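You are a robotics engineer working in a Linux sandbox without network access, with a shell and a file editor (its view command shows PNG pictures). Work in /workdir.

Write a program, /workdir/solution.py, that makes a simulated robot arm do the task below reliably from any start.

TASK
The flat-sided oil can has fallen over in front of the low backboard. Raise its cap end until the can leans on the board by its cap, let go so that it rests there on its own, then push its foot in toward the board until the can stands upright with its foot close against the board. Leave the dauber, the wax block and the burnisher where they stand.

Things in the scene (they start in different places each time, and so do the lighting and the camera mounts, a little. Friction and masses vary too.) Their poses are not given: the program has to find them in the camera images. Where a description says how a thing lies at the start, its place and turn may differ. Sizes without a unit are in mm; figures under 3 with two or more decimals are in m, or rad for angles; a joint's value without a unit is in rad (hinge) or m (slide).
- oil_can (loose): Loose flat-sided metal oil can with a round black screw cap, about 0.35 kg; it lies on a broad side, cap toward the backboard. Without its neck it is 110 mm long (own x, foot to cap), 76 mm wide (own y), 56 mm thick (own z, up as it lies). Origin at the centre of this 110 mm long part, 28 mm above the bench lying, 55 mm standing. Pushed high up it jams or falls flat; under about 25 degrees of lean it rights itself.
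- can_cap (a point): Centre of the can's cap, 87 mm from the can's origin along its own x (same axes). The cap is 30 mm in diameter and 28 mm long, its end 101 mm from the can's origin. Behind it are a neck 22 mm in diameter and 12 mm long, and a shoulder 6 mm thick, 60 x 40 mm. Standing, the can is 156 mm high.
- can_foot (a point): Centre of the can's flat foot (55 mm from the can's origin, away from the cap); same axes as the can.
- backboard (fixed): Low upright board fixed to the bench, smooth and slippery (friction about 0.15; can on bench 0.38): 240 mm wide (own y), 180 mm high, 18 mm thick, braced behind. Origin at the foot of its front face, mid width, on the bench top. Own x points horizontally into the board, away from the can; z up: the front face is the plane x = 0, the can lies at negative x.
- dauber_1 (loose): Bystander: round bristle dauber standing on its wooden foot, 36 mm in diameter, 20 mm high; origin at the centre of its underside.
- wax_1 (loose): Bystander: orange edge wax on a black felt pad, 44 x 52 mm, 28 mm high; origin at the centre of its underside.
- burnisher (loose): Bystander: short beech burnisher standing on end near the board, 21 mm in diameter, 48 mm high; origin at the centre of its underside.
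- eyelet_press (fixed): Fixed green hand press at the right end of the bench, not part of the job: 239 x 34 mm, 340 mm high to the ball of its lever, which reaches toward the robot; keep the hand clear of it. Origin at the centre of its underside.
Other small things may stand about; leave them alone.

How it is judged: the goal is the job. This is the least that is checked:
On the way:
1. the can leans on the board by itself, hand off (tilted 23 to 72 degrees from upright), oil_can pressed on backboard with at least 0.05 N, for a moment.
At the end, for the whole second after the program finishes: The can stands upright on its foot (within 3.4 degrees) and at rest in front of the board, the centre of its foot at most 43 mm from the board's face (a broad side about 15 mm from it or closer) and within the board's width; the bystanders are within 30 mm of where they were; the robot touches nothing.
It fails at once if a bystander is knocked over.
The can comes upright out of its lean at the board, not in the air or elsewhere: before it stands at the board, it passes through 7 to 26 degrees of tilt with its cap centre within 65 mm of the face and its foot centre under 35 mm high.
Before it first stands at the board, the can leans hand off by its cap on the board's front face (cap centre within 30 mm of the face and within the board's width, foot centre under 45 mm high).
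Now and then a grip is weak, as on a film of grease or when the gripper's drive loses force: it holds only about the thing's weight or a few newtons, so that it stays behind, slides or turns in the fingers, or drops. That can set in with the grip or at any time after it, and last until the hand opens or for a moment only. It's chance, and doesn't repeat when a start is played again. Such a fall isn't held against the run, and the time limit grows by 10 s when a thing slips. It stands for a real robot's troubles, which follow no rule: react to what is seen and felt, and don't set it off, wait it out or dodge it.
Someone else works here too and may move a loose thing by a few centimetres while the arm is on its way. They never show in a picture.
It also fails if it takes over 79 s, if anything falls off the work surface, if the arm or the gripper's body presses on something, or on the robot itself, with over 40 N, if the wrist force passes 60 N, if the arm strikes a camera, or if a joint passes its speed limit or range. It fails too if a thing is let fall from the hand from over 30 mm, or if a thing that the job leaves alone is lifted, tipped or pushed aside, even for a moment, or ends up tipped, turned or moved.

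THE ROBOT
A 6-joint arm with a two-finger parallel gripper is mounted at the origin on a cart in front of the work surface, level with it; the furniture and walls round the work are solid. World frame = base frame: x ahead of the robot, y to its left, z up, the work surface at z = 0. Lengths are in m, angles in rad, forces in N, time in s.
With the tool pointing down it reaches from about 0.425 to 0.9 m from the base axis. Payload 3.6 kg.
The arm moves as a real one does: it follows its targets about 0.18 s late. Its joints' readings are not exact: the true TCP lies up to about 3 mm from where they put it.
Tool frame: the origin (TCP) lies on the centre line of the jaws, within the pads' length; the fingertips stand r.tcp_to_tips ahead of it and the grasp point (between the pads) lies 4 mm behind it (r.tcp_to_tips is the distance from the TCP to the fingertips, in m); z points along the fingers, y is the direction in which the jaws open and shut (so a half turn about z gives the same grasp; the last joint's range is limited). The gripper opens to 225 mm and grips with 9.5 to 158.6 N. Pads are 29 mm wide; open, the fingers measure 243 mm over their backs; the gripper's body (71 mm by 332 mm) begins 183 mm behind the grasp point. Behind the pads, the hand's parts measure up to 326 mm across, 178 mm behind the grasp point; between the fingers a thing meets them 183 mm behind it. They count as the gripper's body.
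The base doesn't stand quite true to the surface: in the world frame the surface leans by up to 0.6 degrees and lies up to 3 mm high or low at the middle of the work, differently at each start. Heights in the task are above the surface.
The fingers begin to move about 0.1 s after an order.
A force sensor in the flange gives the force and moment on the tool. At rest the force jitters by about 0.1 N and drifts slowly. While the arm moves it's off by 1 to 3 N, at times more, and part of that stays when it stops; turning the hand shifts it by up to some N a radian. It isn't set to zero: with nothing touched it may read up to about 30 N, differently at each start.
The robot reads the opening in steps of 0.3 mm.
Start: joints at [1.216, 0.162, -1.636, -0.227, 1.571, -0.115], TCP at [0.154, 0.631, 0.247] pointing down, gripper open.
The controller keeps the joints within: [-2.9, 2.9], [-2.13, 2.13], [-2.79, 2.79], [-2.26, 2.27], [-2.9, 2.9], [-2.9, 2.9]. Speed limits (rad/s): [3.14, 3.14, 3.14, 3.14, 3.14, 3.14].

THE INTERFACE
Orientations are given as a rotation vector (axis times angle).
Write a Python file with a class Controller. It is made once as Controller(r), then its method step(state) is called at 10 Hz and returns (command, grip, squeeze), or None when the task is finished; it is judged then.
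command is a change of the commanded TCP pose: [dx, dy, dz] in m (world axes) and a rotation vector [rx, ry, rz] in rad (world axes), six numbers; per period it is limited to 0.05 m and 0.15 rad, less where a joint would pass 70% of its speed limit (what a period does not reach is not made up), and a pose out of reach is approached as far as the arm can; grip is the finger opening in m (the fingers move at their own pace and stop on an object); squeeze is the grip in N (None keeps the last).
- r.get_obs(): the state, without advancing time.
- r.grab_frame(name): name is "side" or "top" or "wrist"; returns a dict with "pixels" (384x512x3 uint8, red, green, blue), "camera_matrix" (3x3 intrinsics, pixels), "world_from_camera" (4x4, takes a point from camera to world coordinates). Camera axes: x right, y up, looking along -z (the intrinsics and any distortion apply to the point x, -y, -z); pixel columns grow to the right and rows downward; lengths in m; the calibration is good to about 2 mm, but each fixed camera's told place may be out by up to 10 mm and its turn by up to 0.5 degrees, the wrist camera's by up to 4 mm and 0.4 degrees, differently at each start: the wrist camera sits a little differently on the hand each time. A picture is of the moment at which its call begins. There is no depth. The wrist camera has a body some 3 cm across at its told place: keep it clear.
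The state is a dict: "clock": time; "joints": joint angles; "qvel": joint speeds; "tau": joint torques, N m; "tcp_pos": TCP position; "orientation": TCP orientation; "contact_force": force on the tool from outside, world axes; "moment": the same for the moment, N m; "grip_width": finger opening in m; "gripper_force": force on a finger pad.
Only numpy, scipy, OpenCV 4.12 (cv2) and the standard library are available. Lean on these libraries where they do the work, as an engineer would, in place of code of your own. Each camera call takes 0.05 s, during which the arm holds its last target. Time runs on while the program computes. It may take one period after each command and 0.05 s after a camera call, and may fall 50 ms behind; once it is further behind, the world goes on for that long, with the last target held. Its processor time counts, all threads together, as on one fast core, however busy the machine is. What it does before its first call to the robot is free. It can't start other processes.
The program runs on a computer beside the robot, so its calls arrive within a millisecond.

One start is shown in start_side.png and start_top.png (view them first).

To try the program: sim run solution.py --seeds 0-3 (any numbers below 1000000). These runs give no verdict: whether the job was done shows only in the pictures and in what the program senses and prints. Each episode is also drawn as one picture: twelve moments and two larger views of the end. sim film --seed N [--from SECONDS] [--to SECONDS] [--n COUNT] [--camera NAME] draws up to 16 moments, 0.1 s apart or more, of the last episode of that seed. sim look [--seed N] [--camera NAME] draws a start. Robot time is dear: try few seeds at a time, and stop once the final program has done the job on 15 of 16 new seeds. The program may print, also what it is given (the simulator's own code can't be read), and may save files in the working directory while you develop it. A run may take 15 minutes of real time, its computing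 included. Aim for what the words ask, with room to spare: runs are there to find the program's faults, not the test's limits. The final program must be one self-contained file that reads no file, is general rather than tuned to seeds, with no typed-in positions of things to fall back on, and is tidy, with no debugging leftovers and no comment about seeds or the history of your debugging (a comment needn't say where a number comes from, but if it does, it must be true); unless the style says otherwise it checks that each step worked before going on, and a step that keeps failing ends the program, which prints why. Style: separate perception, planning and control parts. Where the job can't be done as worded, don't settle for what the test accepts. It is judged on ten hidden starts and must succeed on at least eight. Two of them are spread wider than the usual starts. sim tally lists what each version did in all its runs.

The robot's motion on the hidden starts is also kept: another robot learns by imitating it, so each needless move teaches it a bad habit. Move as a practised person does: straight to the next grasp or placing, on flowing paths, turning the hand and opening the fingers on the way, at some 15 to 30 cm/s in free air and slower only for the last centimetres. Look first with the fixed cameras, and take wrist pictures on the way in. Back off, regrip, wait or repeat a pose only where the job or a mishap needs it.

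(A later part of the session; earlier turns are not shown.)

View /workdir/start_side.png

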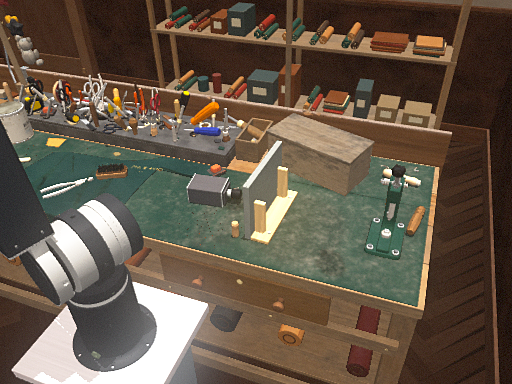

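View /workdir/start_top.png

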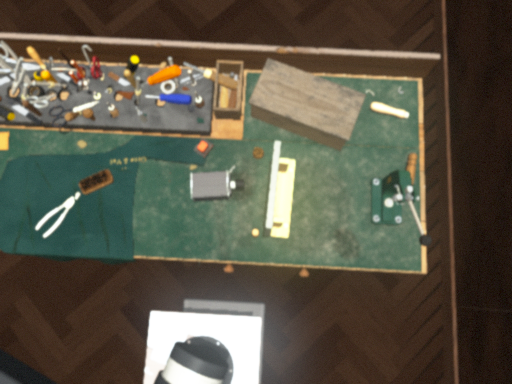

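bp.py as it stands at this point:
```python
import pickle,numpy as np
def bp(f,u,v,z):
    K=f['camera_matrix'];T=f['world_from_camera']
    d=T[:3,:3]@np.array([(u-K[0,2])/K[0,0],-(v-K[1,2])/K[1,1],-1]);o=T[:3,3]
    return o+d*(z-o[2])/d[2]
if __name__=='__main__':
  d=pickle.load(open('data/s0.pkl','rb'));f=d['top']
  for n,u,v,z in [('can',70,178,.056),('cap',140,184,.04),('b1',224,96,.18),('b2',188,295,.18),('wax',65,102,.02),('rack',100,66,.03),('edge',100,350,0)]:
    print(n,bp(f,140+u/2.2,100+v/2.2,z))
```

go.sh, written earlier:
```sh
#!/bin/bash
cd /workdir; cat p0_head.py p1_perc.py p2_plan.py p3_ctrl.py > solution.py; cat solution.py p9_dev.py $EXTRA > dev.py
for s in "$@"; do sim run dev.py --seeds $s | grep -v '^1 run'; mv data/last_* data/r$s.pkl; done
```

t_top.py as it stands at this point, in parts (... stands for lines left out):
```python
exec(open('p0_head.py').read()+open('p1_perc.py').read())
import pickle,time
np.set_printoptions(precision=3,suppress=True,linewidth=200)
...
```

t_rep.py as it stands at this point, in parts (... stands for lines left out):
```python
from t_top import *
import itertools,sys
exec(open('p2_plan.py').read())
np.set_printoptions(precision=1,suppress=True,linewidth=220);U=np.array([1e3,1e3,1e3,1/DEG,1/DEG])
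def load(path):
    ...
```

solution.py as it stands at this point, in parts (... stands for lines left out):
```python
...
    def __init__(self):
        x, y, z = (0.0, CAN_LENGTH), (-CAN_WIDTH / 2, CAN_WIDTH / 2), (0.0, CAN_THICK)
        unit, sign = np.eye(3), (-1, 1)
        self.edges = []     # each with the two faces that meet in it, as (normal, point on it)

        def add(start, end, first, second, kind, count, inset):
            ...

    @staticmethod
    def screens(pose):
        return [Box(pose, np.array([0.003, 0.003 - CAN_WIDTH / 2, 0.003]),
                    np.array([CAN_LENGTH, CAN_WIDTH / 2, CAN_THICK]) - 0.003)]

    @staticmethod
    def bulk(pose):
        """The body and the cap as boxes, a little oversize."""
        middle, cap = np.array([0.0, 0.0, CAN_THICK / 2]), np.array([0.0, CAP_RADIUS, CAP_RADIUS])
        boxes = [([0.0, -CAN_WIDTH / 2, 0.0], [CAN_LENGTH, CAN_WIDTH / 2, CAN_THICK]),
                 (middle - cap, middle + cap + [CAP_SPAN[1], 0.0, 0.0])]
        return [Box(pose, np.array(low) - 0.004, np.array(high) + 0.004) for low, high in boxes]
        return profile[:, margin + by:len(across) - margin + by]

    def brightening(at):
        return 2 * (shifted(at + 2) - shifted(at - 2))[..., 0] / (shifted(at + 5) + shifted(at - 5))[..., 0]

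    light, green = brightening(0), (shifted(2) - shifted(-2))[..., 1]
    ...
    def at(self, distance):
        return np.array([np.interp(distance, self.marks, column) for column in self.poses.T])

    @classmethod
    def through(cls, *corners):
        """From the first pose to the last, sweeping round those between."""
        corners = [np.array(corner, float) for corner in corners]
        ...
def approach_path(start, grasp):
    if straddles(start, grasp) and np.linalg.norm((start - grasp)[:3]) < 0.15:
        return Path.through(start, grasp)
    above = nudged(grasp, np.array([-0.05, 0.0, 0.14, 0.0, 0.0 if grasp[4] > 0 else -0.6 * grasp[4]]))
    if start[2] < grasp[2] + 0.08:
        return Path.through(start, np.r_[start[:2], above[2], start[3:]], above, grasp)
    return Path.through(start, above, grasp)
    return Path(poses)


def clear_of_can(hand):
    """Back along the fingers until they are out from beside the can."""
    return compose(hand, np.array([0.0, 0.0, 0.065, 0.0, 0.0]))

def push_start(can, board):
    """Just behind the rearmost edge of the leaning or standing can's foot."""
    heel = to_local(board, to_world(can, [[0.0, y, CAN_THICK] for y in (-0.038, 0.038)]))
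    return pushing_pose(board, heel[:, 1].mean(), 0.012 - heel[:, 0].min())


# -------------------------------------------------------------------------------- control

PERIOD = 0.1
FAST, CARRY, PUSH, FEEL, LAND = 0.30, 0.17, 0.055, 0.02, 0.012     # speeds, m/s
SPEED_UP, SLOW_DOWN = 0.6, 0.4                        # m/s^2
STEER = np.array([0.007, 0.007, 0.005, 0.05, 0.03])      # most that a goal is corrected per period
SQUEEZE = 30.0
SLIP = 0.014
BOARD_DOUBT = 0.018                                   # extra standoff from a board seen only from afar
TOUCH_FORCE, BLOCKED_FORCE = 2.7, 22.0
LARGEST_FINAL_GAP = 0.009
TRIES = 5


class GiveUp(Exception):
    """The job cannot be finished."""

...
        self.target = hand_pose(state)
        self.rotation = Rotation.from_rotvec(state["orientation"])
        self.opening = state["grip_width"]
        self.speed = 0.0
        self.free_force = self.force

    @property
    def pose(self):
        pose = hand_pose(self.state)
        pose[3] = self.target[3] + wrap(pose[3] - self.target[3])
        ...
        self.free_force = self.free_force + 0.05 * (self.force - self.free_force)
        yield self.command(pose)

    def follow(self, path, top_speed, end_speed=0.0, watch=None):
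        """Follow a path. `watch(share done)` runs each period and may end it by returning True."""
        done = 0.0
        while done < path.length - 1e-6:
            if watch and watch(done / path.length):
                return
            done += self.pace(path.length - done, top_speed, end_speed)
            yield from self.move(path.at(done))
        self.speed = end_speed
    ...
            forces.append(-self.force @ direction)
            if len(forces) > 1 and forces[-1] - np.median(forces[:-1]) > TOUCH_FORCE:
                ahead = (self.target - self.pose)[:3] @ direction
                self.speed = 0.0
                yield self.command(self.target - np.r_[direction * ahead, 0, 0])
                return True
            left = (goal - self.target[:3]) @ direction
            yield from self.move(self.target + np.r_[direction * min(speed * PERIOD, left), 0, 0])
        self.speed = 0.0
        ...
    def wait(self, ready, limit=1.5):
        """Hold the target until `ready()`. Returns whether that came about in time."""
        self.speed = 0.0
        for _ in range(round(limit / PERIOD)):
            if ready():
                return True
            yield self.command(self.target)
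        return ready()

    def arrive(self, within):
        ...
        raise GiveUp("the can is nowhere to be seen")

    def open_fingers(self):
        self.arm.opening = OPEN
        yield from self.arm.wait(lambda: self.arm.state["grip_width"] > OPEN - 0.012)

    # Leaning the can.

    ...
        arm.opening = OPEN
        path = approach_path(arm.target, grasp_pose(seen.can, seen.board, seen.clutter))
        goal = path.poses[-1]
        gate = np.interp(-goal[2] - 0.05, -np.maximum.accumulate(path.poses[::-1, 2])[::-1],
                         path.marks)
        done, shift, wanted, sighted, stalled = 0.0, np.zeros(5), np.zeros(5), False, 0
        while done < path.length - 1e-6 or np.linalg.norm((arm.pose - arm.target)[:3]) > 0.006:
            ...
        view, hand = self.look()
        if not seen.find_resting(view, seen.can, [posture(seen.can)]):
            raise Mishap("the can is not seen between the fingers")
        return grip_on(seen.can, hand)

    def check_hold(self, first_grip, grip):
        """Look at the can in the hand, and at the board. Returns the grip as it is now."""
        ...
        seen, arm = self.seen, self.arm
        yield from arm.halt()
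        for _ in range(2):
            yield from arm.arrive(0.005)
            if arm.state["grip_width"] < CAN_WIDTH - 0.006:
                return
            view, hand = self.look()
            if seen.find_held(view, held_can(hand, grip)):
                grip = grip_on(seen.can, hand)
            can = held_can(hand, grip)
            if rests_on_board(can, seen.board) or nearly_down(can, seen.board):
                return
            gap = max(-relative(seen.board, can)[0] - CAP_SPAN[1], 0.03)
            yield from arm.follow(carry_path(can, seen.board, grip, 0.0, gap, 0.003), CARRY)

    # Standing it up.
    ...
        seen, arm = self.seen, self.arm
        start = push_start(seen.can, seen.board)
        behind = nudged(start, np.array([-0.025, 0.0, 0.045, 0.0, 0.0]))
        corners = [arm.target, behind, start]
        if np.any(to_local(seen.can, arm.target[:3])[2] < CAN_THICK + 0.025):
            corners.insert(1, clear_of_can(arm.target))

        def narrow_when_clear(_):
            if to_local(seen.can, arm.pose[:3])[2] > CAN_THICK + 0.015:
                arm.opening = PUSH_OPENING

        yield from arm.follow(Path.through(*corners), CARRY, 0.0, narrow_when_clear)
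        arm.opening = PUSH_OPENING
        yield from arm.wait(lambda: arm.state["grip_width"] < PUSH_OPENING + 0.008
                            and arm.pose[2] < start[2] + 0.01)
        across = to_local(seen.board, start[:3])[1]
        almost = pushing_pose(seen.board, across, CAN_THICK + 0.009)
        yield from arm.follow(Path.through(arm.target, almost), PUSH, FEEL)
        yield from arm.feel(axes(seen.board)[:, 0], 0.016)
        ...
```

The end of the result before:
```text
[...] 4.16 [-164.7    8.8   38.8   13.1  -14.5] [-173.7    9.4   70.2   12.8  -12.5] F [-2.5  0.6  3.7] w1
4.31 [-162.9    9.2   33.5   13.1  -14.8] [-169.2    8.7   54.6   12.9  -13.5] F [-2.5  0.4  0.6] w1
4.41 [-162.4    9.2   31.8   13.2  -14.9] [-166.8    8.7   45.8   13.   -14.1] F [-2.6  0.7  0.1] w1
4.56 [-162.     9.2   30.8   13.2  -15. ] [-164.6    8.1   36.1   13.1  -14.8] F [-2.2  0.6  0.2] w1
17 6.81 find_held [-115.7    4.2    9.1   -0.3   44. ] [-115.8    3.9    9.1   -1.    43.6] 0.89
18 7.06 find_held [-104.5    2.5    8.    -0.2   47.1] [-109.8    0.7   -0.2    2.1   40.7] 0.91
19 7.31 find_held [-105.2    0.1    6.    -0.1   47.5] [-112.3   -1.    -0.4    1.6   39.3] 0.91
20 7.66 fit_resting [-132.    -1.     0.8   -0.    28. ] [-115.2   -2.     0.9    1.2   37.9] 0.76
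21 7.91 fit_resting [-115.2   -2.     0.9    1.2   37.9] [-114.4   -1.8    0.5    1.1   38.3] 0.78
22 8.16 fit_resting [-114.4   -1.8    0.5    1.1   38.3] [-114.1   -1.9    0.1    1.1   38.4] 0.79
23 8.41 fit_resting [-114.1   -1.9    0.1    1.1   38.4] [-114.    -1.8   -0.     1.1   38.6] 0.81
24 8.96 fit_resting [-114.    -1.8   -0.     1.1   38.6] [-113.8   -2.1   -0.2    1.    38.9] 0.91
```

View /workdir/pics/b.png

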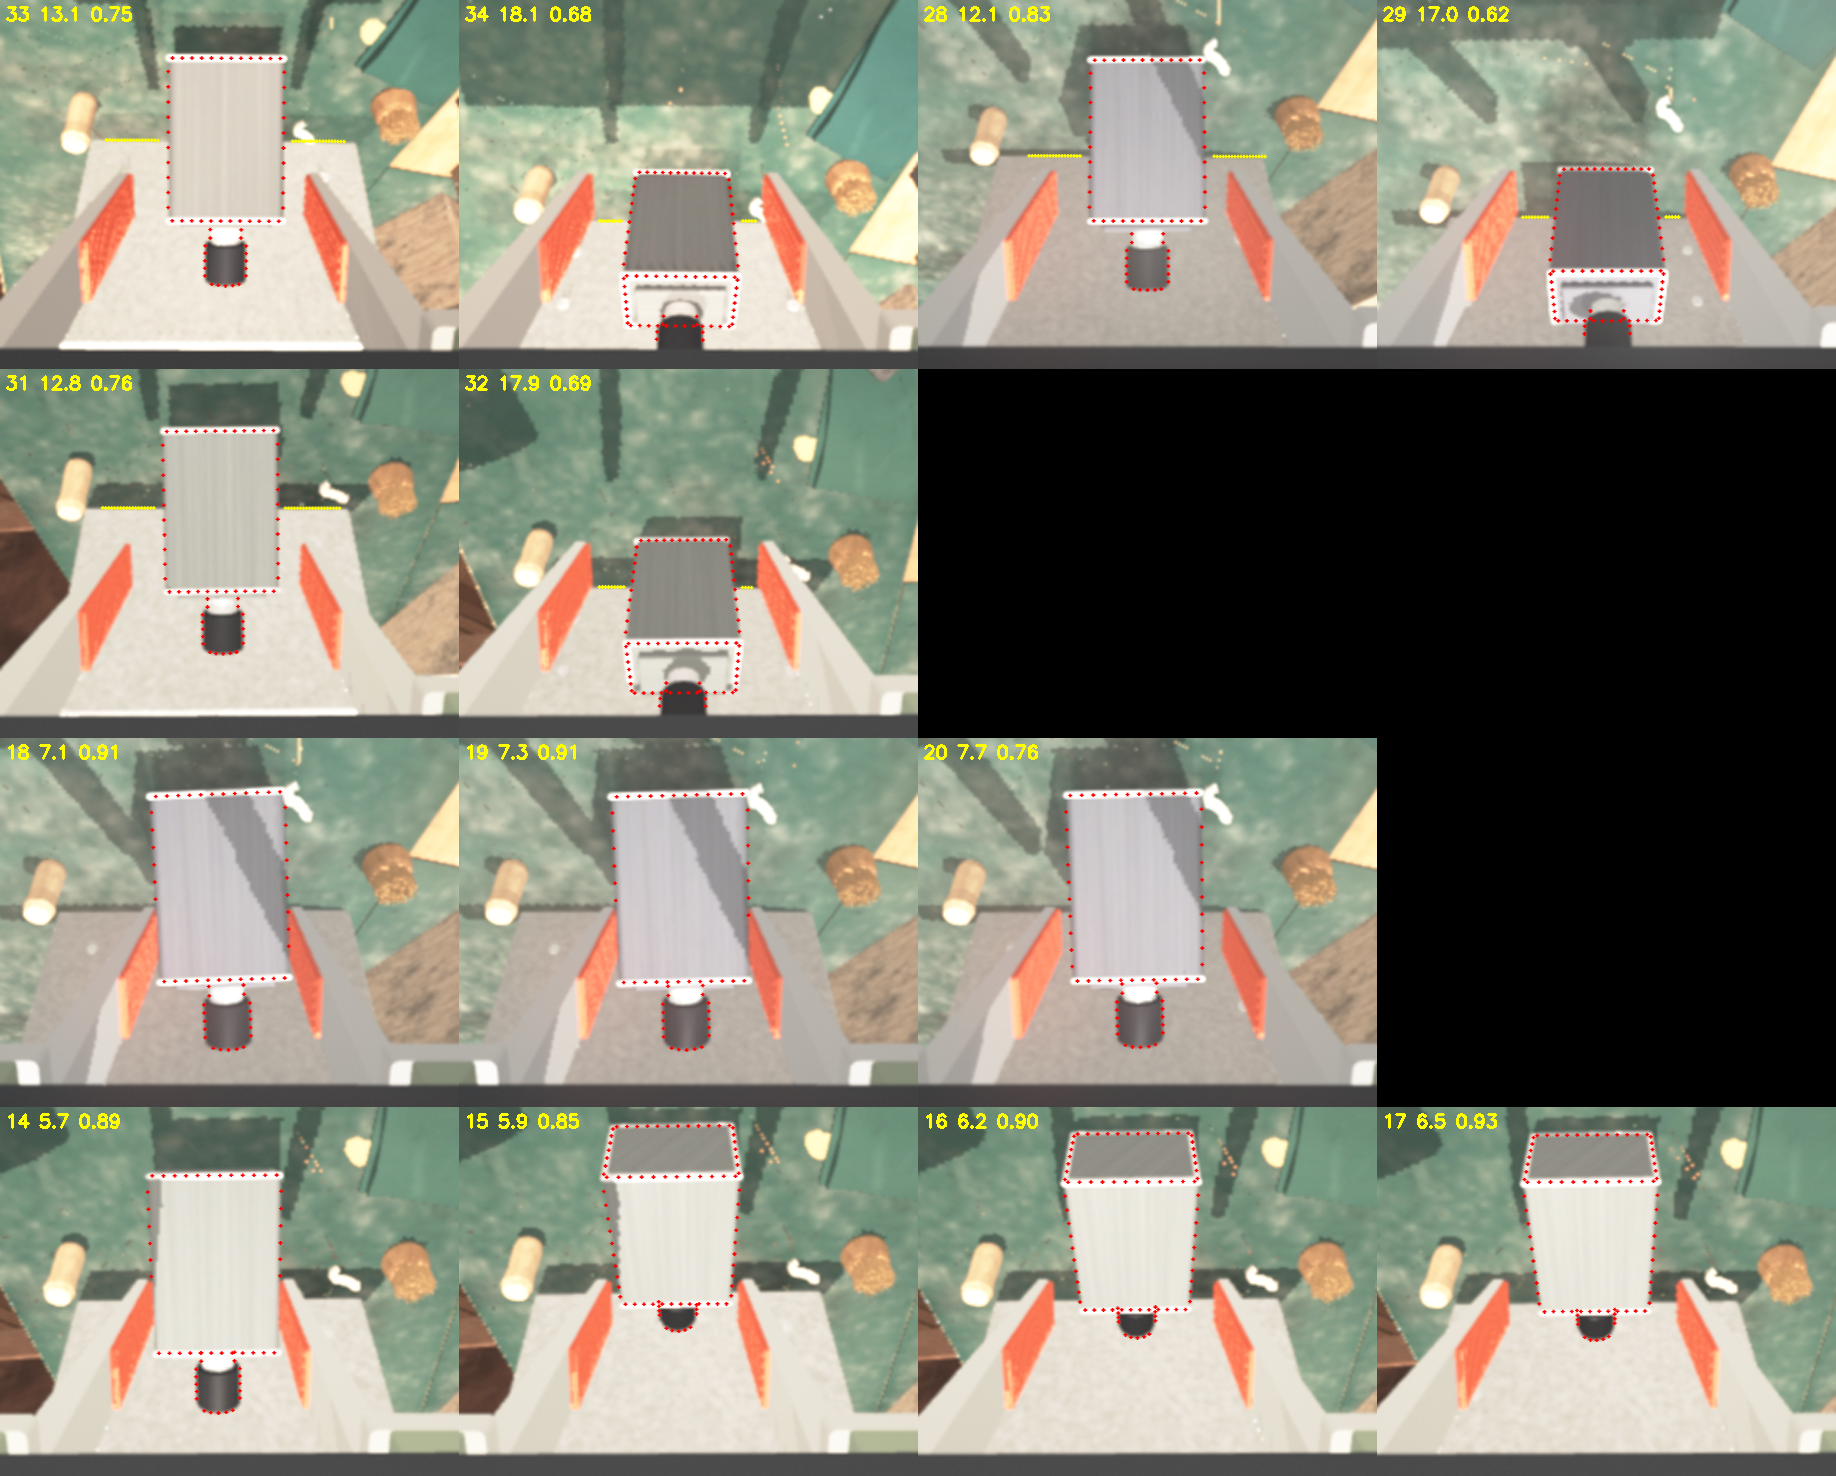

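```bash
cd /workdir; python3 - <<'E'
s=open('p1_perc.py').read()
s=s.replace('''        return [Box(pose, np.array([0.003, 0.003 - CAN_WIDTH / 2, 0.003]),
                    np.array([CAN_LENGTH, CAN_WIDTH / 2, CAN_THICK]) - 0.003)]''','''        """Boxes just inside the body and the cap, which hide the outline behind them."""
        middle = np.array([0.0, 0.0, CAN_THICK / 2])
        return [Box(pose, np.array([0.003, 0.003 - CAN_WIDTH / 2, 0.003]),
                    np.array([CAN_LENGTH, CAN_WIDTH / 2, CAN_THICK]) - 0.003),
                Box(pose, middle + [CAP_SPAN[0] + 0.002, -0.01, -0.01],
                    middle + [CAP_SPAN[1] - 0.004, 0.01, 0.01])]''')
s=s.replace('''        return 2 * (shifted(at + 2) - shifted(at - 2))[..., 0] / (shifted(at + 5) + shifted(at - 5))[..., 0]''','''        mean = (shifted(at + 5) + shifted(at - 5))[..., 0] / 2
        return (shifted(at + 2) - shifted(at - 2))[..., 0] / mean''')
s=s.replace("        self.edges = []     # each with the two faces that meet in it, as (normal, point on it)","        self.edges = []     # (samples, normals of the two faces that meet there, middle)")
open('p1_perc.py','w').write(s)
s=open('p2_plan.py').read()
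s=s.replace('''def clear_of_can(''','''def lay_down_path(can, board, grip):
    """Lay the can flat again, far enough back for the hand to clear the board."""
    room = 0.03 + 0.2 * max(-grip[4] - 12 * DEG, 0.0)
    gap = max(-relative(board, can)[0] - CAP_SPAN[1], room)
    return carry_path(can, board, grip, 0.0, gap, 0.003)


def clear_of_can(''')
s=s.replace("for y in (-0.038, 0.038)]))","\n                                          for y in (-CAN_WIDTH / 2, CAN_WIDTH / 2)]))").replace("CAN_THICK] \n","CAN_THICK]\n")
s=s.replace('''    above = nudged(grasp, np.array([-0.05, 0.0, 0.14, 0.0, 0.0 if grasp[4] > 0 else -0.6 * grasp[4]]))
''','''    # The hand tips forward late, which keeps the can in the wrist camera's view.
    above = nudged(grasp, np.array([-0.05, 0.0, 0.14, 0.0, max(-0.6 * grasp[4], 0.0)]))
''')
s=s.replace('''    @classmethod
    def through''','''    def last_descent(self, height):
        """The distance at which the path drops below `height` for good."""
        ceiling = np.maximum.accumulate(self.poses[::-1, 2])[::-1]
        return np.interp(-height, -ceiling, self.marks) if ceiling[0] > height else 0.0

    @classmethod
    def through''')
open('p2_plan.py','w').write(s)
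s=open('p3_ctrl.py').read()
s=s.replace('''            gap = max(-relative(seen.board, can)[0] - CAP_SPAN[1], 0.03)
            yield from arm.follow(carry_path(can, seen.board, grip, 0.0, gap, 0.003), CARRY)''','''            yield from arm.follow(lay_down_path(can, seen.board, grip), CARRY)''')
s=s.replace('''np.interp(-goal[2] - 0.05, -np.maximum.accumulate(path.poses[::-1, 2])[::-1],
                         path.marks)''','path.last_descent(goal[2] + 0.05)')
s=s.replace('''        return grip_on(seen.can, hand)
''','''        grip = grip_on(seen.can, hand)
        if abs(grip[0] - GRASP_ALONG) > 0.015:
            raise Mishap("the can is gripped at the wrong place")
        return grip
''')
s=s.replace('''        self.speed = 0.0
        for _ in range(round(limit / PERIOD)):
            if ready():
                return True
''','''        for _ in range(round(limit / PERIOD)):
            if ready():
                return True
            self.speed = 0.0
''')
a=s.index("        corners = [arm.target, behind, start]");b=s.index("        across = to_local(seen.board, start")
s=s[:a]+'''        corners = [arm.target, behind, start]
        if to_local(seen.can, arm.target[:3])[2] < CAN_THICK + 0.025:
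            corners.insert(1, clear_of_can(arm.target))

        def narrow_when_clear(_):
            if to_local(seen.can, arm.pose[:3])[2] > CAN_THICK + 0.015:
                arm.opening = PUSH_OPENING

        yield from arm.follow(Path.through(*corners), CARRY, PUSH, narrow_when_clear)
        arm.opening = PUSH_OPENING
        if not (yield from arm.wait(lambda: arm.state["grip_width"] < PUSH_OPENING + 0.008
                                    and arm.pose[2] < start[2] + 0.018)):
            raise Mishap("the fingers did not get in behind the foot")
'''+s[b:]
s=s.replace('''        """Follow a path. `watch(share done)` runs each period and may end it by returning True."""''','''        """Follow a path, telling `on_the_way` each period what share of it is done."""''').replace("end_speed=0.0, watch=None","end_speed=0.0, on_the_way=None").replace('''            if watch and watch(done / path.length):
                return
''','''            if on_the_way:
                on_the_way(done / path.length)
''')
s=s.replace('''        self.arm.opening = OPEN
        yield from self.arm.wait(lambda: self.arm.state["grip_width"] > OPEN - 0.012)''','''        self.arm.opening = OPEN
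        if not (yield from self.arm.wait(lambda: self.arm.state["grip_width"] > OPEN - 0.012)):
            raise GiveUp("the fingers do not open")''')
s=s.replace("            yield from arm.arrive(0.005)\n","            yield from arm.arrive(0.007)\n")
a=s.index("PERIOD = 0.1");b=s.index("class GiveUp")
s=s[:a]+'''PERIOD = 0.1
FAST, CARRY, PUSH, FEEL, LAND = 0.30, 0.17, 0.055, 0.02, 0.012     # speeds, m/s
SPEED_UP, SLOW_DOWN = 0.6, 0.4                                     # m/s^2
STEER = np.array([0.007, 0.007, 0.005, 0.05, 0.03])   # most that a goal is corrected per period
SQUEEZE, TOUCH_FORCE, BLOCKED_FORCE = 30.0, 2.7, 22.0
SLIP = 0.014                  # either end of the can moving this far in the hand is a slip
BOARD_DOUBT = 0.018           # extra standoff from a board seen only from afar
LARGEST_FINAL_GAP = 0.009
TRIES = 6


'''+s[b:]
open('p3_ctrl.py','w').write(s)
E
./go.sh; awk 'length>100{print FILENAME": "FNR}' solution.py; sed -n '/^class Perception/,$p' solution.py; python3 t_rep.py | grep -o 'R\[[^R]*90. \]/[0-9]*'
python3 - <<'E'
import pickle,numpy as np
from bp import bp
d=pickle.load(open('/workdir/data/s0.pkl','rb'))
for n,t,s in (('screwdriver',(131,56),(186,94)),('orange',(174,65),(216,107)),('awl',(198,95),(226,110)),('wood',(123,70),(177,102))):
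    z=min(np.arange(0,.3,.002),key=lambda z:np.linalg.norm(bp(d['top'],*t,z)-bp(d['side'],*s,z)));print(n,bp(d['top'],*t,z))
E
```

```text
solution.py: 497
solution.py: 637
solution.py: 783
solution.py: 952
solution.py: 968
class Perception:
    """Keeps the poses of the can and the board, and what lies near the can, up to date."""
    FIXED = 1e-4
    GOOD, FAIR = 0.7, 0.5     # support that settles a question, and the least that is believed

    def __init__(self):
        self.can_model, self.board_foot = CanModel(), board_foot_model()
        self.can_search, self.board_search = can_search(), board_search()
        self.can = self.board = None
        self.board_seen_close = False
        self.clutter = np.zeros((0, 3))
        self.mount_error = np.zeros(3)

    def overview(self, frame):
        """Find the board and the lying can from above. Returns whether both were found."""
        view, fixed = View(frame), self.FIXED
        sigma = [0.01, 0.01, fixed, 0.1, fixed]
        middle = view.eye - view.rotation[:, 2] * view.eye[2] / view.rotation[2, 2]
        for guess in self.board_search.candidates(view, middle, 0.33, 3):
            board = fit_outline(view, board_top_model(), guess, sigma)
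            if board.support < 0.4:
                continue
            before = to_world(board.pose, [-0.25, 0.0, 0.0])
            for guess in self.can_search.candidates(view, before, 0.18, 2, board.pose[3], 70 * DEG):
                can = fit_outline(view, self.can_model, guess, sigma)
                if can.support > 0.45:
                    self.can, self.board = can.pose, board.pose
                    self.note_clutter(view)
                    return True
        return False

    def calibrate_wrist(self, frame, hand, opening):
        """Learn where the wrist camera really sits from where it sees the finger pads."""
        fit = fit_outline(View(frame), pads_model(opening), hand,
                          [0.004, 0.004, 0.003, self.FIXED, self.FIXED],
                          pose_grid((0.008, 9), (0.008, 9), None, None, None))
        if fit.support > self.GOOD:
            self.mount_error = to_local(hand, fit.pose[:3])

    def wrist_view(self, frame, hand, opening):
        view = View(frame)
        view.eye = view.eye - axes(hand) @ self.mount_error
        view.screens = hand_screens(hand, opening)
        return view

    def note_clutter(self, view):
        """Keep the spots near the can that have the wax's or the dauber's red-brown colour."""
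        steps = np.arange(-0.13, 0.13, 0.003)
        spots = np.stack(np.meshgrid(steps + CAN_LENGTH / 2, steps, [0.02]), axis=-1)[:, :, 0]
        spots = to_world(level(self.can), spots)
        red = spots[view.sample(view.cues, spots)[..., 1] < -0.1]
        self.clutter = np.vstack([self.clutter[~view.sees(self.clutter)], red[view.sees(red)]])

    def fit_resting(self, view, guess, lift_sigma=FIXED):
        return fit_outline(view, self.can_model, guess, [0.02, 0.02, 0.002, 0.15, lift_sigma],
                           pose_grid((0.012, 9), (0.012, 9), None, (0.08, 5), None))

    def resting_fits(self, view, kind):
        """Fits of the can lying, leaning or standing near where it was last known to be."""
        board, last = self.board, relative(self.board, self.can)
        if kind == "lying":
            centre = to_world(board, [-0.23, 0.0, 0.0])
            guesses = self.can_search.candidates(view, centre, 0.16, 3, board[3], 70 * DEG)
            return [self.fit_resting(view, guess) for guess in guesses]
        if kind == "leaning":
            guesses = [[-cap_reach(lift), last[1], 0, 0, lift] for lift in np.arange(28, 66, 6) * DEG]
            fits = [self.fit_resting(view, compose(board, np.array(g)), 0.1) for g in guesses]
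            return [fit for fit in fits if abs(cap_gap(fit.pose, board)) < 0.015]
        guesses = [[x, last[1], 0, 0, 90 * DEG] for x in np.arange(-0.09, 0.001, 0.018)]
        return [self.fit_resting(view, compose(board, np.array(g))) for g in guesses]

    def find_resting(self, view, expected, postures=("lying", "leaning", "standing")):
        """Locate the can at rest: where it is expected, or else anywhere in one of `postures`."""
        leaning = posture(expected) == "leaning"
        fits = [self.fit_resting(view, expected, 0.1 if leaning else self.FIXED)]
        if fits[0].support < self.GOOD:
            fits += [fit for kind in postures for fit in self.resting_fits(view, kind)]
        best = max(fits, key=lambda fit: fit.support)
        if best.support >= self.FAIR:
            self.can = best.pose
        return best.support >= self.FAIR

    def find_held(self, view, expected):
        """Locate the can between the fingers, where it may have slid or turned."""
        sigma = [0.02, 0.002, 0.01, 0.02, 0.15]
        fits = [fit_outline(view, self.can_model, expected, sigma)]
        if fits[0].support < self.GOOD:
            grid = pose_grid((0.024, 17), None, (0.016, 9), None, (0.2, 7))
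            lying = np.r_[self.can[:2], self.board[2], self.can[3], 0.0]
            fits += [fit_outline(view, self.can_model, guess, sigma, grid)
                     for guess in (expected, self.can, lying)]
        best = max(fits, key=lambda fit: fit.support)
        if best.support >= self.FAIR:
            self.can = best.pose
        return best.support >= self.FAIR

    def refine_board(self, view):
        """Measure the board's distance and turn from close by, if its foot shows past the can."""
        view.screens += self.can_model.bulk(self.can)
        reach = 0.008 if self.board_seen_close else 0.027
        fit = fit_outline(view, self.board_foot, self.board,
                          [reach, self.FIXED, self.FIXED, 0.02, self.FIXED],
                          pose_grid((reach, 37), None, None, (0.06, 13), None))
        if fit.support > self.FAIR:
            self.board, self.board_seen_close = fit.pose, True


def posture(can):
    return "lying" if can[4] < 12 * DEG else "leaning" if can[4] < 80 * DEG else "standing"


# ------------------------------------------------------------------------------- planning

LEAN_LIFT = 48 * DEG          # well clear both of sliding down and of righting itself
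FLATTEST_PUSH = 41 * DEG      # a flatter lean is raised further before it is pushed
FOOT_SKIM, CAP_STANDOFF = 0.004, 0.008
GRASP_ALONG = 0.080           # toward the cap, so that the foot end stays down
OPEN, PUSH_OPENING = 0.104, 0.040
PUSH_LIFT, PUSH_HEIGHT = 6 * DEG, 0.020
FLANGE_DISTANCE, LEAST_REACH = 0.38, 0.415


class Path:
    """Hand poses against distance travelled; turning counts as distance too."""

    def __init__(self, poses):
        self.poses = np.array(poses)
        steps = np.linalg.norm(np.diff(self.poses, axis=0) * [1, 1, 1, 0.15, 0.2], axis=1)
        self.marks = np.r_[0.0, np.cumsum(steps + 1e-9)]
        self.length = self.marks[-1]

    def at(self, distance):
        return np.array([np.interp(distance, self.marks, column) for column in self.poses.T])

    def last_descent(self, height):
        """The distance at which the path drops below `height` for good."""
        ceiling = np.maximum.accumulate(self.poses[::-1, 2])[::-1]
        return np.interp(-height, -ceiling, self.marks) if ceiling[0] > height else 0.0

    @classmethod
    def through(cls, *corners):
        """From the first pose to the last, sweeping round those between."""
        corners = [np.array(corner, float) for corner in corners]
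        for before, corner in zip(corners, corners[1:]):
            corner[3] = before[3] + wrap(corner[3] - before[3])
        poses, u = [corners[0]], np.linspace(0, 1, 12)[:, None]
        for before, corner, after in zip(corners, corners[1:], corners[2:]):
            entry, leave = (corner + (other - corner) * min(
                0.5, 0.12 / (np.linalg.norm((other - corner)[:3]) + 1e-9))
                for other in (before, after))
            poses.extend((1 - u) ** 2 * entry + 2 * u * (1 - u) * corner + u ** 2 * leave)
        return cls(poses + [corners[-1]])


def grasp_pose(can, board, clutter):
    """Grip the narrow sides, leaning toward the board so that the later turn is shared out."""
    near = to_local(level(can), clutter)
    crowded = np.any((np.abs(near[:, 0] - GRASP_ALONG) < 0.05)
                     & (np.abs(near[:, 1]) < OPEN / 2 + FINGER_THICK + 0.022))
    for lift in np.arange(-15, 1, 3) * DEG - max(can[4] - LEAN_LIFT, 0.0):
        hand = compose(can, np.array([GRASP_ALONG, 0.0, 0.044 if crowded else 0.030, 0.0, lift]))
        knuckles = to_world(hand, [[PAD_WIDTH / 2, y, 0.18] for y in (-0.065, 0.065)])
        flange = to_world(hand, [0.0, 0.0, FLANGE_DISTANCE])
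        if to_local(board, knuckles)[:, 0].max() < -0.025 and np.hypot(*flange[:2]) > LEAST_REACH:
            break
    return hand


def straddles(hand, grasp):
    """Whether the open fingers pass either side of the can on a straight move to the grasp."""
    off = relative(grasp, hand)
    return abs(off[1]) + 0.06 * abs(off[3]) < 0.007


def approach_path(start, grasp):
    if straddles(start, grasp) and np.linalg.norm((start - grasp)[:3]) < 0.15:
        return Path.through(start, grasp)
    # The hand tips forward late, which keeps the can in the wrist camera's view.
    above = nudged(grasp, np.array([-0.05, 0.0, 0.14, 0.0, max(-0.6 * grasp[4], 0.0)]))
    if start[2] < grasp[2] + 0.08:
        return Path.through(start, np.r_[start[:2], above[2], start[3:]], above, grasp)
    return Path.through(start, above, grasp)


def grip_on(can, hand):
    """The hand's pose in the can's axes; the pads keep the can centred and square."""
    return relative(can, hand) * [1, 0, 1, 0, 1]


def held_can(hand, grip):
    """The can's pose, where `grip` is the hand's pose in the can's axes."""
    turned = np.r_[hand[:3], hand[3:] - grip[3:]]
    return np.r_[to_world(turned, -grip[:3]), turned[3:]]


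def rests_on_board(can, board):
    return can[4] > 35 * DEG and can[2] - board[2] < 0.008 and cap_gap(can, board) < 0.008


def nearly_down(can, board):
    return to_world(can, [[0.0, 0.0, 0.0], [CAN_LENGTH, 0.0, 0.0]])[:, 2].max() - board[2] < 0.010


def raised_can(board, lift, gap, height, across=0.0, yaw=0.0):
    """The can with its cap `gap` from the board and its foot `height` above the bench."""
    return compose(board, np.array([-gap - cap_reach(lift) * np.cos(yaw), across, height, yaw, lift]))


def carry_path(can, board, grip, lift, gap, height):
    """Turn the can to `lift` about its foot, which skims the bench to the board's middle,
    ending with the cap `gap` from the board and the foot `height` above the bench."""
    start, first_gap = relative(board, can), cap_gap(can, board)
    poses = []
    for u in np.linspace(0, 1, 25):
        unsquared = (1 - u) ** 2
        now = raised_can(
            board, start[4] + (lift - start[4]) * u,
            first_gap + (gap - first_gap) * u + max(0.02 - first_gap, 0) * np.sin(np.pi * u),
            start[2] + (height - start[2]) * min(12 * u, 1) + 0.005 * np.sin(np.pi * u ** 0.4),
            start[1] * unsquared, start[3] * unsquared)
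        poses.append(compose(now, grip))
    return Path(poses)


def lay_down_path(can, board, grip):
    """Lay the can flat again, far enough back for the hand to clear the board."""
    room = 0.03 + 0.2 * max(-grip[4] - 12 * DEG, 0.0)
    gap = max(-relative(board, can)[0] - CAP_SPAN[1], room)
    return carry_path(can, board, grip, 0.0, gap, 0.003)


def clear_of_can(hand):
    """Back along the fingers until they are out from beside the can."""
    return compose(hand, np.array([0.0, 0.0, 0.065, 0.0, 0.0]))


def pushing_pose(board, across, back_face):
    """Fingertips low against a face of the can that is `back_face` from the board."""
    lead = PAD_WIDTH / 2 * np.cos(PUSH_LIFT) + TCP_TO_TIPS * np.sin(PUSH_LIFT)
    return compose(board, np.array([-back_face - lead, across, PUSH_HEIGHT, 0.0, PUSH_LIFT]))


def push_start(can, board):
    """Just behind the rearmost edge of the leaning or standing can's foot."""
    heel = to_local(board, to_world(can, [[0.0, y, CAN_THICK]
                                          for y in (-CAN_WIDTH / 2, CAN_WIDTH / 2)]))
    return pushing_pose(board, heel[:, 1].mean(), 0.012 - heel[:, 0].min())


# -------------------------------------------------------------------------------- control

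PERIOD = 0.1
FAST, CARRY, PUSH, FEEL, LAND = 0.30, 0.17, 0.055, 0.02, 0.012     # speeds, m/s
SPEED_UP, SLOW_DOWN = 0.6, 0.4                                     # m/s^2
STEER = np.array([0.007, 0.007, 0.005, 0.05, 0.03])   # most that a goal is corrected per period
SQUEEZE, TOUCH_FORCE, BLOCKED_FORCE = 30.0, 2.7, 22.0
SLIP = 0.014                  # either end of the can moving this far in the hand is a slip
BOARD_DOUBT = 0.018           # extra standoff from a board seen only from afar
LARGEST_FINAL_GAP = 0.009
TRIES = 6


class GiveUp(Exception):
    """The job cannot be finished."""


class Mishap(Exception):
    """A step went wrong in a way that a fresh look and another try may mend."""


class Arm:
    """Turns paths into commands. Its moves are generators that yield one command a period."""

    def __init__(self, state):
        self.state = state
        self.target = hand_pose(state)
        self.rotation = Rotation.from_rotvec(state["orientation"])
        self.opening = state["grip_width"]
        self.speed = 0.0
        self.free_force = self.force

    @property
    def pose(self):
        pose = hand_pose(self.state)
        pose[3] = self.target[3] + wrap(pose[3] - self.target[3])
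        return pose

    @property
    def force(self):
        return np.array(self.state["contact_force"])

    def command(self, pose):
        rotation = Rotation.from_matrix(axes(pose) @ TOOL_IN_HAND)
        change = np.r_[pose[:3] - self.target[:3], (rotation * self.rotation.inv()).as_rotvec()]
        share = min(1.0, 0.045 / (np.linalg.norm(change[:3]) + 1e-9),
                    0.14 / (np.linalg.norm(change[3:]) + 1e-9))
        self.target = self.target + share * np.r_[(pose - self.target)[:3],
                                                  wrap((pose - self.target)[3:])]
        self.rotation = Rotation.from_rotvec(share * change[3:]) * self.rotation
        return share * change, self.opening, SQUEEZE

    def pace(self, left, top_speed, end_speed=0.0):
        """The distance to cover in this period, with `left` to go."""
        braking = np.sqrt(end_speed ** 2 + 2 * SLOW_DOWN * max(left - self.speed * PERIOD / 2, 0))
        self.speed = min(self.speed + SPEED_UP * PERIOD, top_speed, max(braking, 0.02))
        return min(self.speed * PERIOD, left)

    def move(self, pose):
        """One period's move, which stops short if the hand has run into something."""
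        if np.linalg.norm(self.force - self.free_force) > BLOCKED_FORCE:
            yield from self.halt()
            self.free_force = self.force
            raise Mishap("the hand met an unexpected force")
        self.free_force = self.free_force + 0.05 * (self.force - self.free_force)
        yield self.command(pose)

    def follow(self, path, top_speed, end_speed=0.0, on_the_way=None):
        """Follow a path, telling `on_the_way` each period what share of it is done."""
        done = 0.0
        while done < path.length - 1e-6:
            if on_the_way:
                on_the_way(done / path.length)
            done += self.pace(path.length - done, top_speed, end_speed)
            yield from self.move(path.at(done))
        self.speed = end_speed

    def feel(self, direction, distance, speed=FEEL):
        """Creep along `direction` until something resists. Returns whether something did."""
        goal, forces = self.target[:3] + direction * distance, []
        while len(forces) < distance / (speed * PERIOD) + 5:
            forces.append(-self.force @ direction)
            if len(forces) > 1 and forces[-1] - np.median(forces[:-1]) > TOUCH_FORCE:
                ahead = (self.target - self.pose)[:3] @ direction
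                self.speed = 0.0
                yield self.command(self.target - np.r_[direction * ahead, 0, 0])
                return True
            left = (goal - self.target[:3]) @ direction
            yield from self.move(self.target + np.r_[direction * min(speed * PERIOD, left), 0, 0])
        self.speed = 0.0
        return False

    def wait(self, ready, limit=1.5):
        """Hold the target until `ready()`. Returns whether that came about in time."""
        for _ in range(round(limit / PERIOD)):
            if ready():
                return True
            self.speed = 0.0
            yield self.command(self.target)
        return ready()

    def arrive(self, within):
        if not (yield from self.wait(lambda: np.linalg.norm((self.pose - self.target)[:3]) < within)):
            raise GiveUp("the arm cannot reach its target")

    def halt(self):
        """Stop where the hand is now, not at the target that runs ahead of it."""
        here = self.pose
        yield self.command(here)
        yield self.command(here)
        self.speed = 0.0


class Controller:
    def __init__(self, robot):
        self.seen = Perception()
        self.robot, self.arm, self.program = robot, None, self.run()
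        self.last_look = -np.inf
        self.has_leaned = False

    def step(self, state):
        self.arm = self.arm or Arm(state)
        self.arm.state = state
        try:
            return next(self.program, None)
        except GiveUp as reason:
            print(f"Stopped: {reason}.")
            return None

    def note(self, text):
        print(f"{self.arm.state['clock']:5.1f} s  {text}")

    def look(self):
        """A wrist picture, with the hand's pose at that moment."""
        self.arm.state = state = self.robot.get_obs()
        self.last_look, hand = state["clock"], self.arm.pose
        return self.seen.wrist_view(self.robot.grab_frame("wrist"), hand, state["grip_width"]), hand

    def look_due(self):
        return self.arm.state["clock"] - self.last_look > 0.2

    def run(self):
        seen, arm = self.seen, self.arm
        if not any(seen.overview(self.robot.grab_frame("top")) for _ in range(3)):
            raise GiveUp("the can and the board were not found in the top camera's picture")
        seen.calibrate_wrist(self.robot.grab_frame("wrist"), arm.pose, arm.state["grip_width"])
        tries = {"lean": 0, "push": 0}
        while not self.job_done():
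            self.has_leaned |= posture(seen.can) == "leaning"
            kind = "push" if self.has_leaned and seen.can[4] > FLATTEST_PUSH else "lean"
            tries[kind] += 1
            if tries[kind] > TRIES:
                raise GiveUp(f"the {kind} failed {TRIES} times")
            try:
                yield from (self.lean_can() if kind == "lean" else self.push_can())
            except Mishap as mishap:
                self.note(f"{mishap}; looking again")
                yield from self.look_afresh()
        self.note("the can stands at the board")

    def job_done(self):
        gap = -relative(self.seen.board, self.seen.can)[0]
        return self.has_leaned and posture(self.seen.can) == "standing" and gap < LARGEST_FINAL_GAP

    def look_afresh(self):
        """Let go and find the can again, rising for a wider view if need be."""
        seen, arm = self.seen, self.arm
        yield from self.open_fingers()
        for rise in (0.0, 0.07, 0.07):
            if rise:
                higher = nudged(arm.target, np.array([-0.3 * rise, 0.0, rise, 0.0, 0.0]))
                yield from arm.follow(Path.through(arm.target, higher), CARRY)
            yield from arm.arrive(0.01)
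            resting = np.r_[seen.can[:2], seen.board[2], seen.can[3], 0.0]
            if seen.find_resting(self.look()[0], resting):
                return
        raise GiveUp("the can is nowhere to be seen")

    def open_fingers(self):
        self.arm.opening = OPEN
        if not (yield from self.arm.wait(lambda: self.arm.state["grip_width"] > OPEN - 0.012)):
            raise GiveUp("the fingers do not open")

    # Leaning the can.

    def lean_can(self):
        seen, arm = self.seen, self.arm
        yield from self.reach_can()
        grip = yield from self.close_on_can()
        try:
            yield from self.raise_to_board(grip)
        except Mishap:
            yield from self.set_down(grip)
            raise
        leaning = seen.can
        yield from self.open_fingers()
        yield from arm.follow(Path.through(arm.target, clear_of_can(arm.target)), CARRY, 0.1)
        view, _ = self.look()
        if not seen.find_resting(view, leaning):
            raise Mishap("the can was not seen after letting go")
        seen.refine_board(view)
        self.note(f"let go: the can is {posture(seen.can)}, {90 - seen.can[4] / DEG:.0f} degrees "
                  f"from upright, cap {1000 * cap_gap(seen.can, seen.board):.0f} mm from the board")

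    def reach_can(self):
        """Fly to the grasp, steering by wrist pictures; the fingers go down only once lined up."""
        seen, arm = self.seen, self.arm
        arm.opening = OPEN
        path = approach_path(arm.target, grasp_pose(seen.can, seen.board, seen.clutter))
        goal = path.poses[-1]
        gate = path.last_descent(goal[2] + 0.05)
        done, shift, wanted, sighted, stalled = 0.0, np.zeros(5), np.zeros(5), False, 0
        while done < path.length - 1e-6 or np.linalg.norm((arm.pose - arm.target)[:3]) > 0.006:
            if np.linalg.norm((arm.pose - goal)[:2]) < 0.13 and self.look_due():
                view, _ = self.look()
                if seen.find_resting(view, seen.can, [posture(seen.can)]):
                    seen.note_clutter(view)
                    wanted = grasp_pose(seen.can, seen.board, seen.clutter) - goal
                    wanted[3], sighted = wrap(wanted[3]), True
            lined_up = sighted and straddles(goal + shift, goal + wanted)
            if sighted and not lined_up and done > gate + 1e-6:
                yield from arm.halt()
                raise Mishap("the can was moved from under the hand")
            shift += np.clip(wanted - shift, -STEER, STEER)
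            done += arm.pace(max((path.length if lined_up else gate) - done, 0), FAST)
            stalled += done > gate - 1e-6
            if stalled > 30:
                raise Mishap("the hand did not get to the can")
            yield from arm.move(path.at(done) + shift)
        seen.board[2] = seen.can[2]

    def close_on_can(self):
        """Close the fingers, check the grip, and return the hand's pose in the can's axes."""
        seen, arm = self.seen, self.arm
        arm.opening = CAN_WIDTH - 0.02
        firm = yield from arm.wait(lambda: arm.state["gripper_force"] > 0.6 * SQUEEZE
                                   and arm.state["grip_width"] < CAN_WIDTH + 0.003, 1.0)
        if not firm or arm.state["grip_width"] < CAN_WIDTH - 0.006:
            raise Mishap("the fingers have no firm grip on the can")
        view, hand = self.look()
        if not seen.find_resting(view, seen.can, [posture(seen.can)]):
            raise Mishap("the can is not seen between the fingers")
        grip = grip_on(seen.can, hand)
        if abs(grip[0] - GRASP_ALONG) > 0.015:
            raise Mishap("the can is gripped at the wrong place")
        return grip

    def check_hold(self, first_grip, grip):
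        """Look at the can in the hand, and at the board. Returns the grip as it is now."""
        seen = self.seen
        view, hand = self.look()
        if (self.arm.state["grip_width"] < CAN_WIDTH - 0.006
                or not seen.find_held(view, held_can(hand, grip))):
            raise Mishap("the can has left the grip")
        ends = [[0.0, 0.0, 0.0], [CAP_SPAN[1], 0.0, CAN_THICK / 2]]
        moved = to_world(seen.can, ends) - to_world(held_can(hand, first_grip), ends)
        if np.linalg.norm(moved, axis=1).max() > SLIP:
            raise Mishap("the can is slipping in the fingers")
        seen.refine_board(view)
        return (grip + grip_on(seen.can, hand)) / 2

    def raise_to_board(self, first_grip):
        """Raise the cap end, bring the cap to touch the board, and lower the foot to the bench."""
        seen, arm, grip = self.seen, self.arm, first_grip
        path = carry_path(held_can(arm.target, grip), seen.board, grip,
                          LEAN_LIFT, CAP_STANDOFF, FOOT_SKIM)
        done, shift, stalled = 0.0, np.zeros(5), 0
        while True:
            if self.look_due():
                grip = self.check_hold(first_grip, grip)
            gap = CAP_STANDOFF + (0.0 if seen.board_seen_close else BOARD_DOUBT)
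            wanted = compose(raised_can(seen.board, LEAN_LIFT, gap, FOOT_SKIM), grip) - path.poses[-1]
            if done > path.length - 1e-6:
                if seen.board_seen_close and np.all(np.abs(wanted - shift) < STEER / 2):
                    break
                stalled += 1
                if stalled > 15:
                    raise Mishap("the board is not seen from close by")
            shift += np.clip(wanted - shift, -STEER, STEER)
            done += arm.pace(path.length - done, CARRY, FEEL)
            yield from arm.move(path.at(done) + shift * done / path.length)
        touched = yield from arm.feel(axes(seen.board)[:, 0], CAP_STANDOFF + 0.008)
        landed = yield from arm.feel(np.array([0.0, 0.0, -1.0]), FOOT_SKIM + 0.007, LAND)
        if touched and landed:
            seen.can = held_can(arm.pose, grip)
            return
        view, hand = self.look()
        if not (seen.find_held(view, held_can(hand, grip)) and rests_on_board(seen.can, seen.board)):
            raise Mishap("the can did not come to rest on the board")

    def set_down(self, grip):
        """After a mishap, lower whatever is still held on to the bench before letting go."""
        seen, arm = self.seen, self.arm
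        yield from arm.halt()
        for _ in range(2):
            yield from arm.arrive(0.007)
            if arm.state["grip_width"] < CAN_WIDTH - 0.006:
                return
            view, hand = self.look()
            if seen.find_held(view, held_can(hand, grip)):
                grip = grip_on(seen.can, hand)
            can = held_can(hand, grip)
            if rests_on_board(can, seen.board) or nearly_down(can, seen.board):
                return
            yield from arm.follow(lay_down_path(can, seen.board, grip), CARRY)

    # Standing it up.

    def push_can(self):
        """Go round behind the foot, push it in until the can meets the board, and check."""
        seen, arm = self.seen, self.arm
        start = push_start(seen.can, seen.board)
        behind = nudged(start, np.array([-0.025, 0.0, 0.045, 0.0, 0.0]))
        corners = [arm.target, behind, start]
        if to_local(seen.can, arm.target[:3])[2] < CAN_THICK + 0.025:
            corners.insert(1, clear_of_can(arm.target))

        def narrow_when_clear(_):
            if to_local(seen.can, arm.pose[:3])[2] > CAN_THICK + 0.015:
                arm.opening = PUSH_OPENING

        yield from arm.follow(Path.through(*corners), CARRY, PUSH, narrow_when_clear)
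        arm.opening = PUSH_OPENING
        if not (yield from arm.wait(lambda: arm.state["grip_width"] < PUSH_OPENING + 0.008
                                    and arm.pose[2] < start[2] + 0.018)):
            raise Mishap("the fingers did not get in behind the foot")
        across = to_local(seen.board, start[:3])[1]
        almost = pushing_pose(seen.board, across, CAN_THICK + 0.009)
        yield from arm.follow(Path.through(arm.target, almost), PUSH, FEEL)
        yield from arm.feel(axes(seen.board)[:, 0], 0.016)

        def open_when_clear(share):
            if share > 0.3:
                arm.opening = OPEN

        back = nudged(arm.target, np.array([-0.03, 0.0, 0.005, 0.0, 0.0]))
        away = nudged(arm.target, np.array([-0.04, 0.0, 0.08, 0.0, 18 * DEG]))
        yield from arm.follow(Path.through(arm.target, back, away), CARRY, 0.0, open_when_clear)
        yield from arm.arrive(0.008)
        seen.can = compose(seen.board, np.array([0.0, across, 0.0, 0.0, 90 * DEG]))
        view, _ = self.look()
        if not seen.find_resting(view, seen.can):
            raise Mishap("the can was not seen after the push")
        seen.refine_board(view)
        self.note(f"pushed: the can is {posture(seen.can)}, foot "
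                  f"{-1000 * relative(seen.board, seen.can)[0]:.0f} mm from the board")
R[-4.7  4.2 90. ]/83
R[-2.1  1.4 90. ]/88
R[-5.   4.4 90. ]/81
R[-4.6  4.4 90. ]/82
R[ 1.2  0.3 90. ]/70
screwdriver [0.86940761 0.24170101 0.148     ]
orange [0.8554872  0.12486304 0.12      ]
awl [0.74111576 0.04572679 0.176     ]
wood [0.8366107  0.26842048 0.128     ]
```

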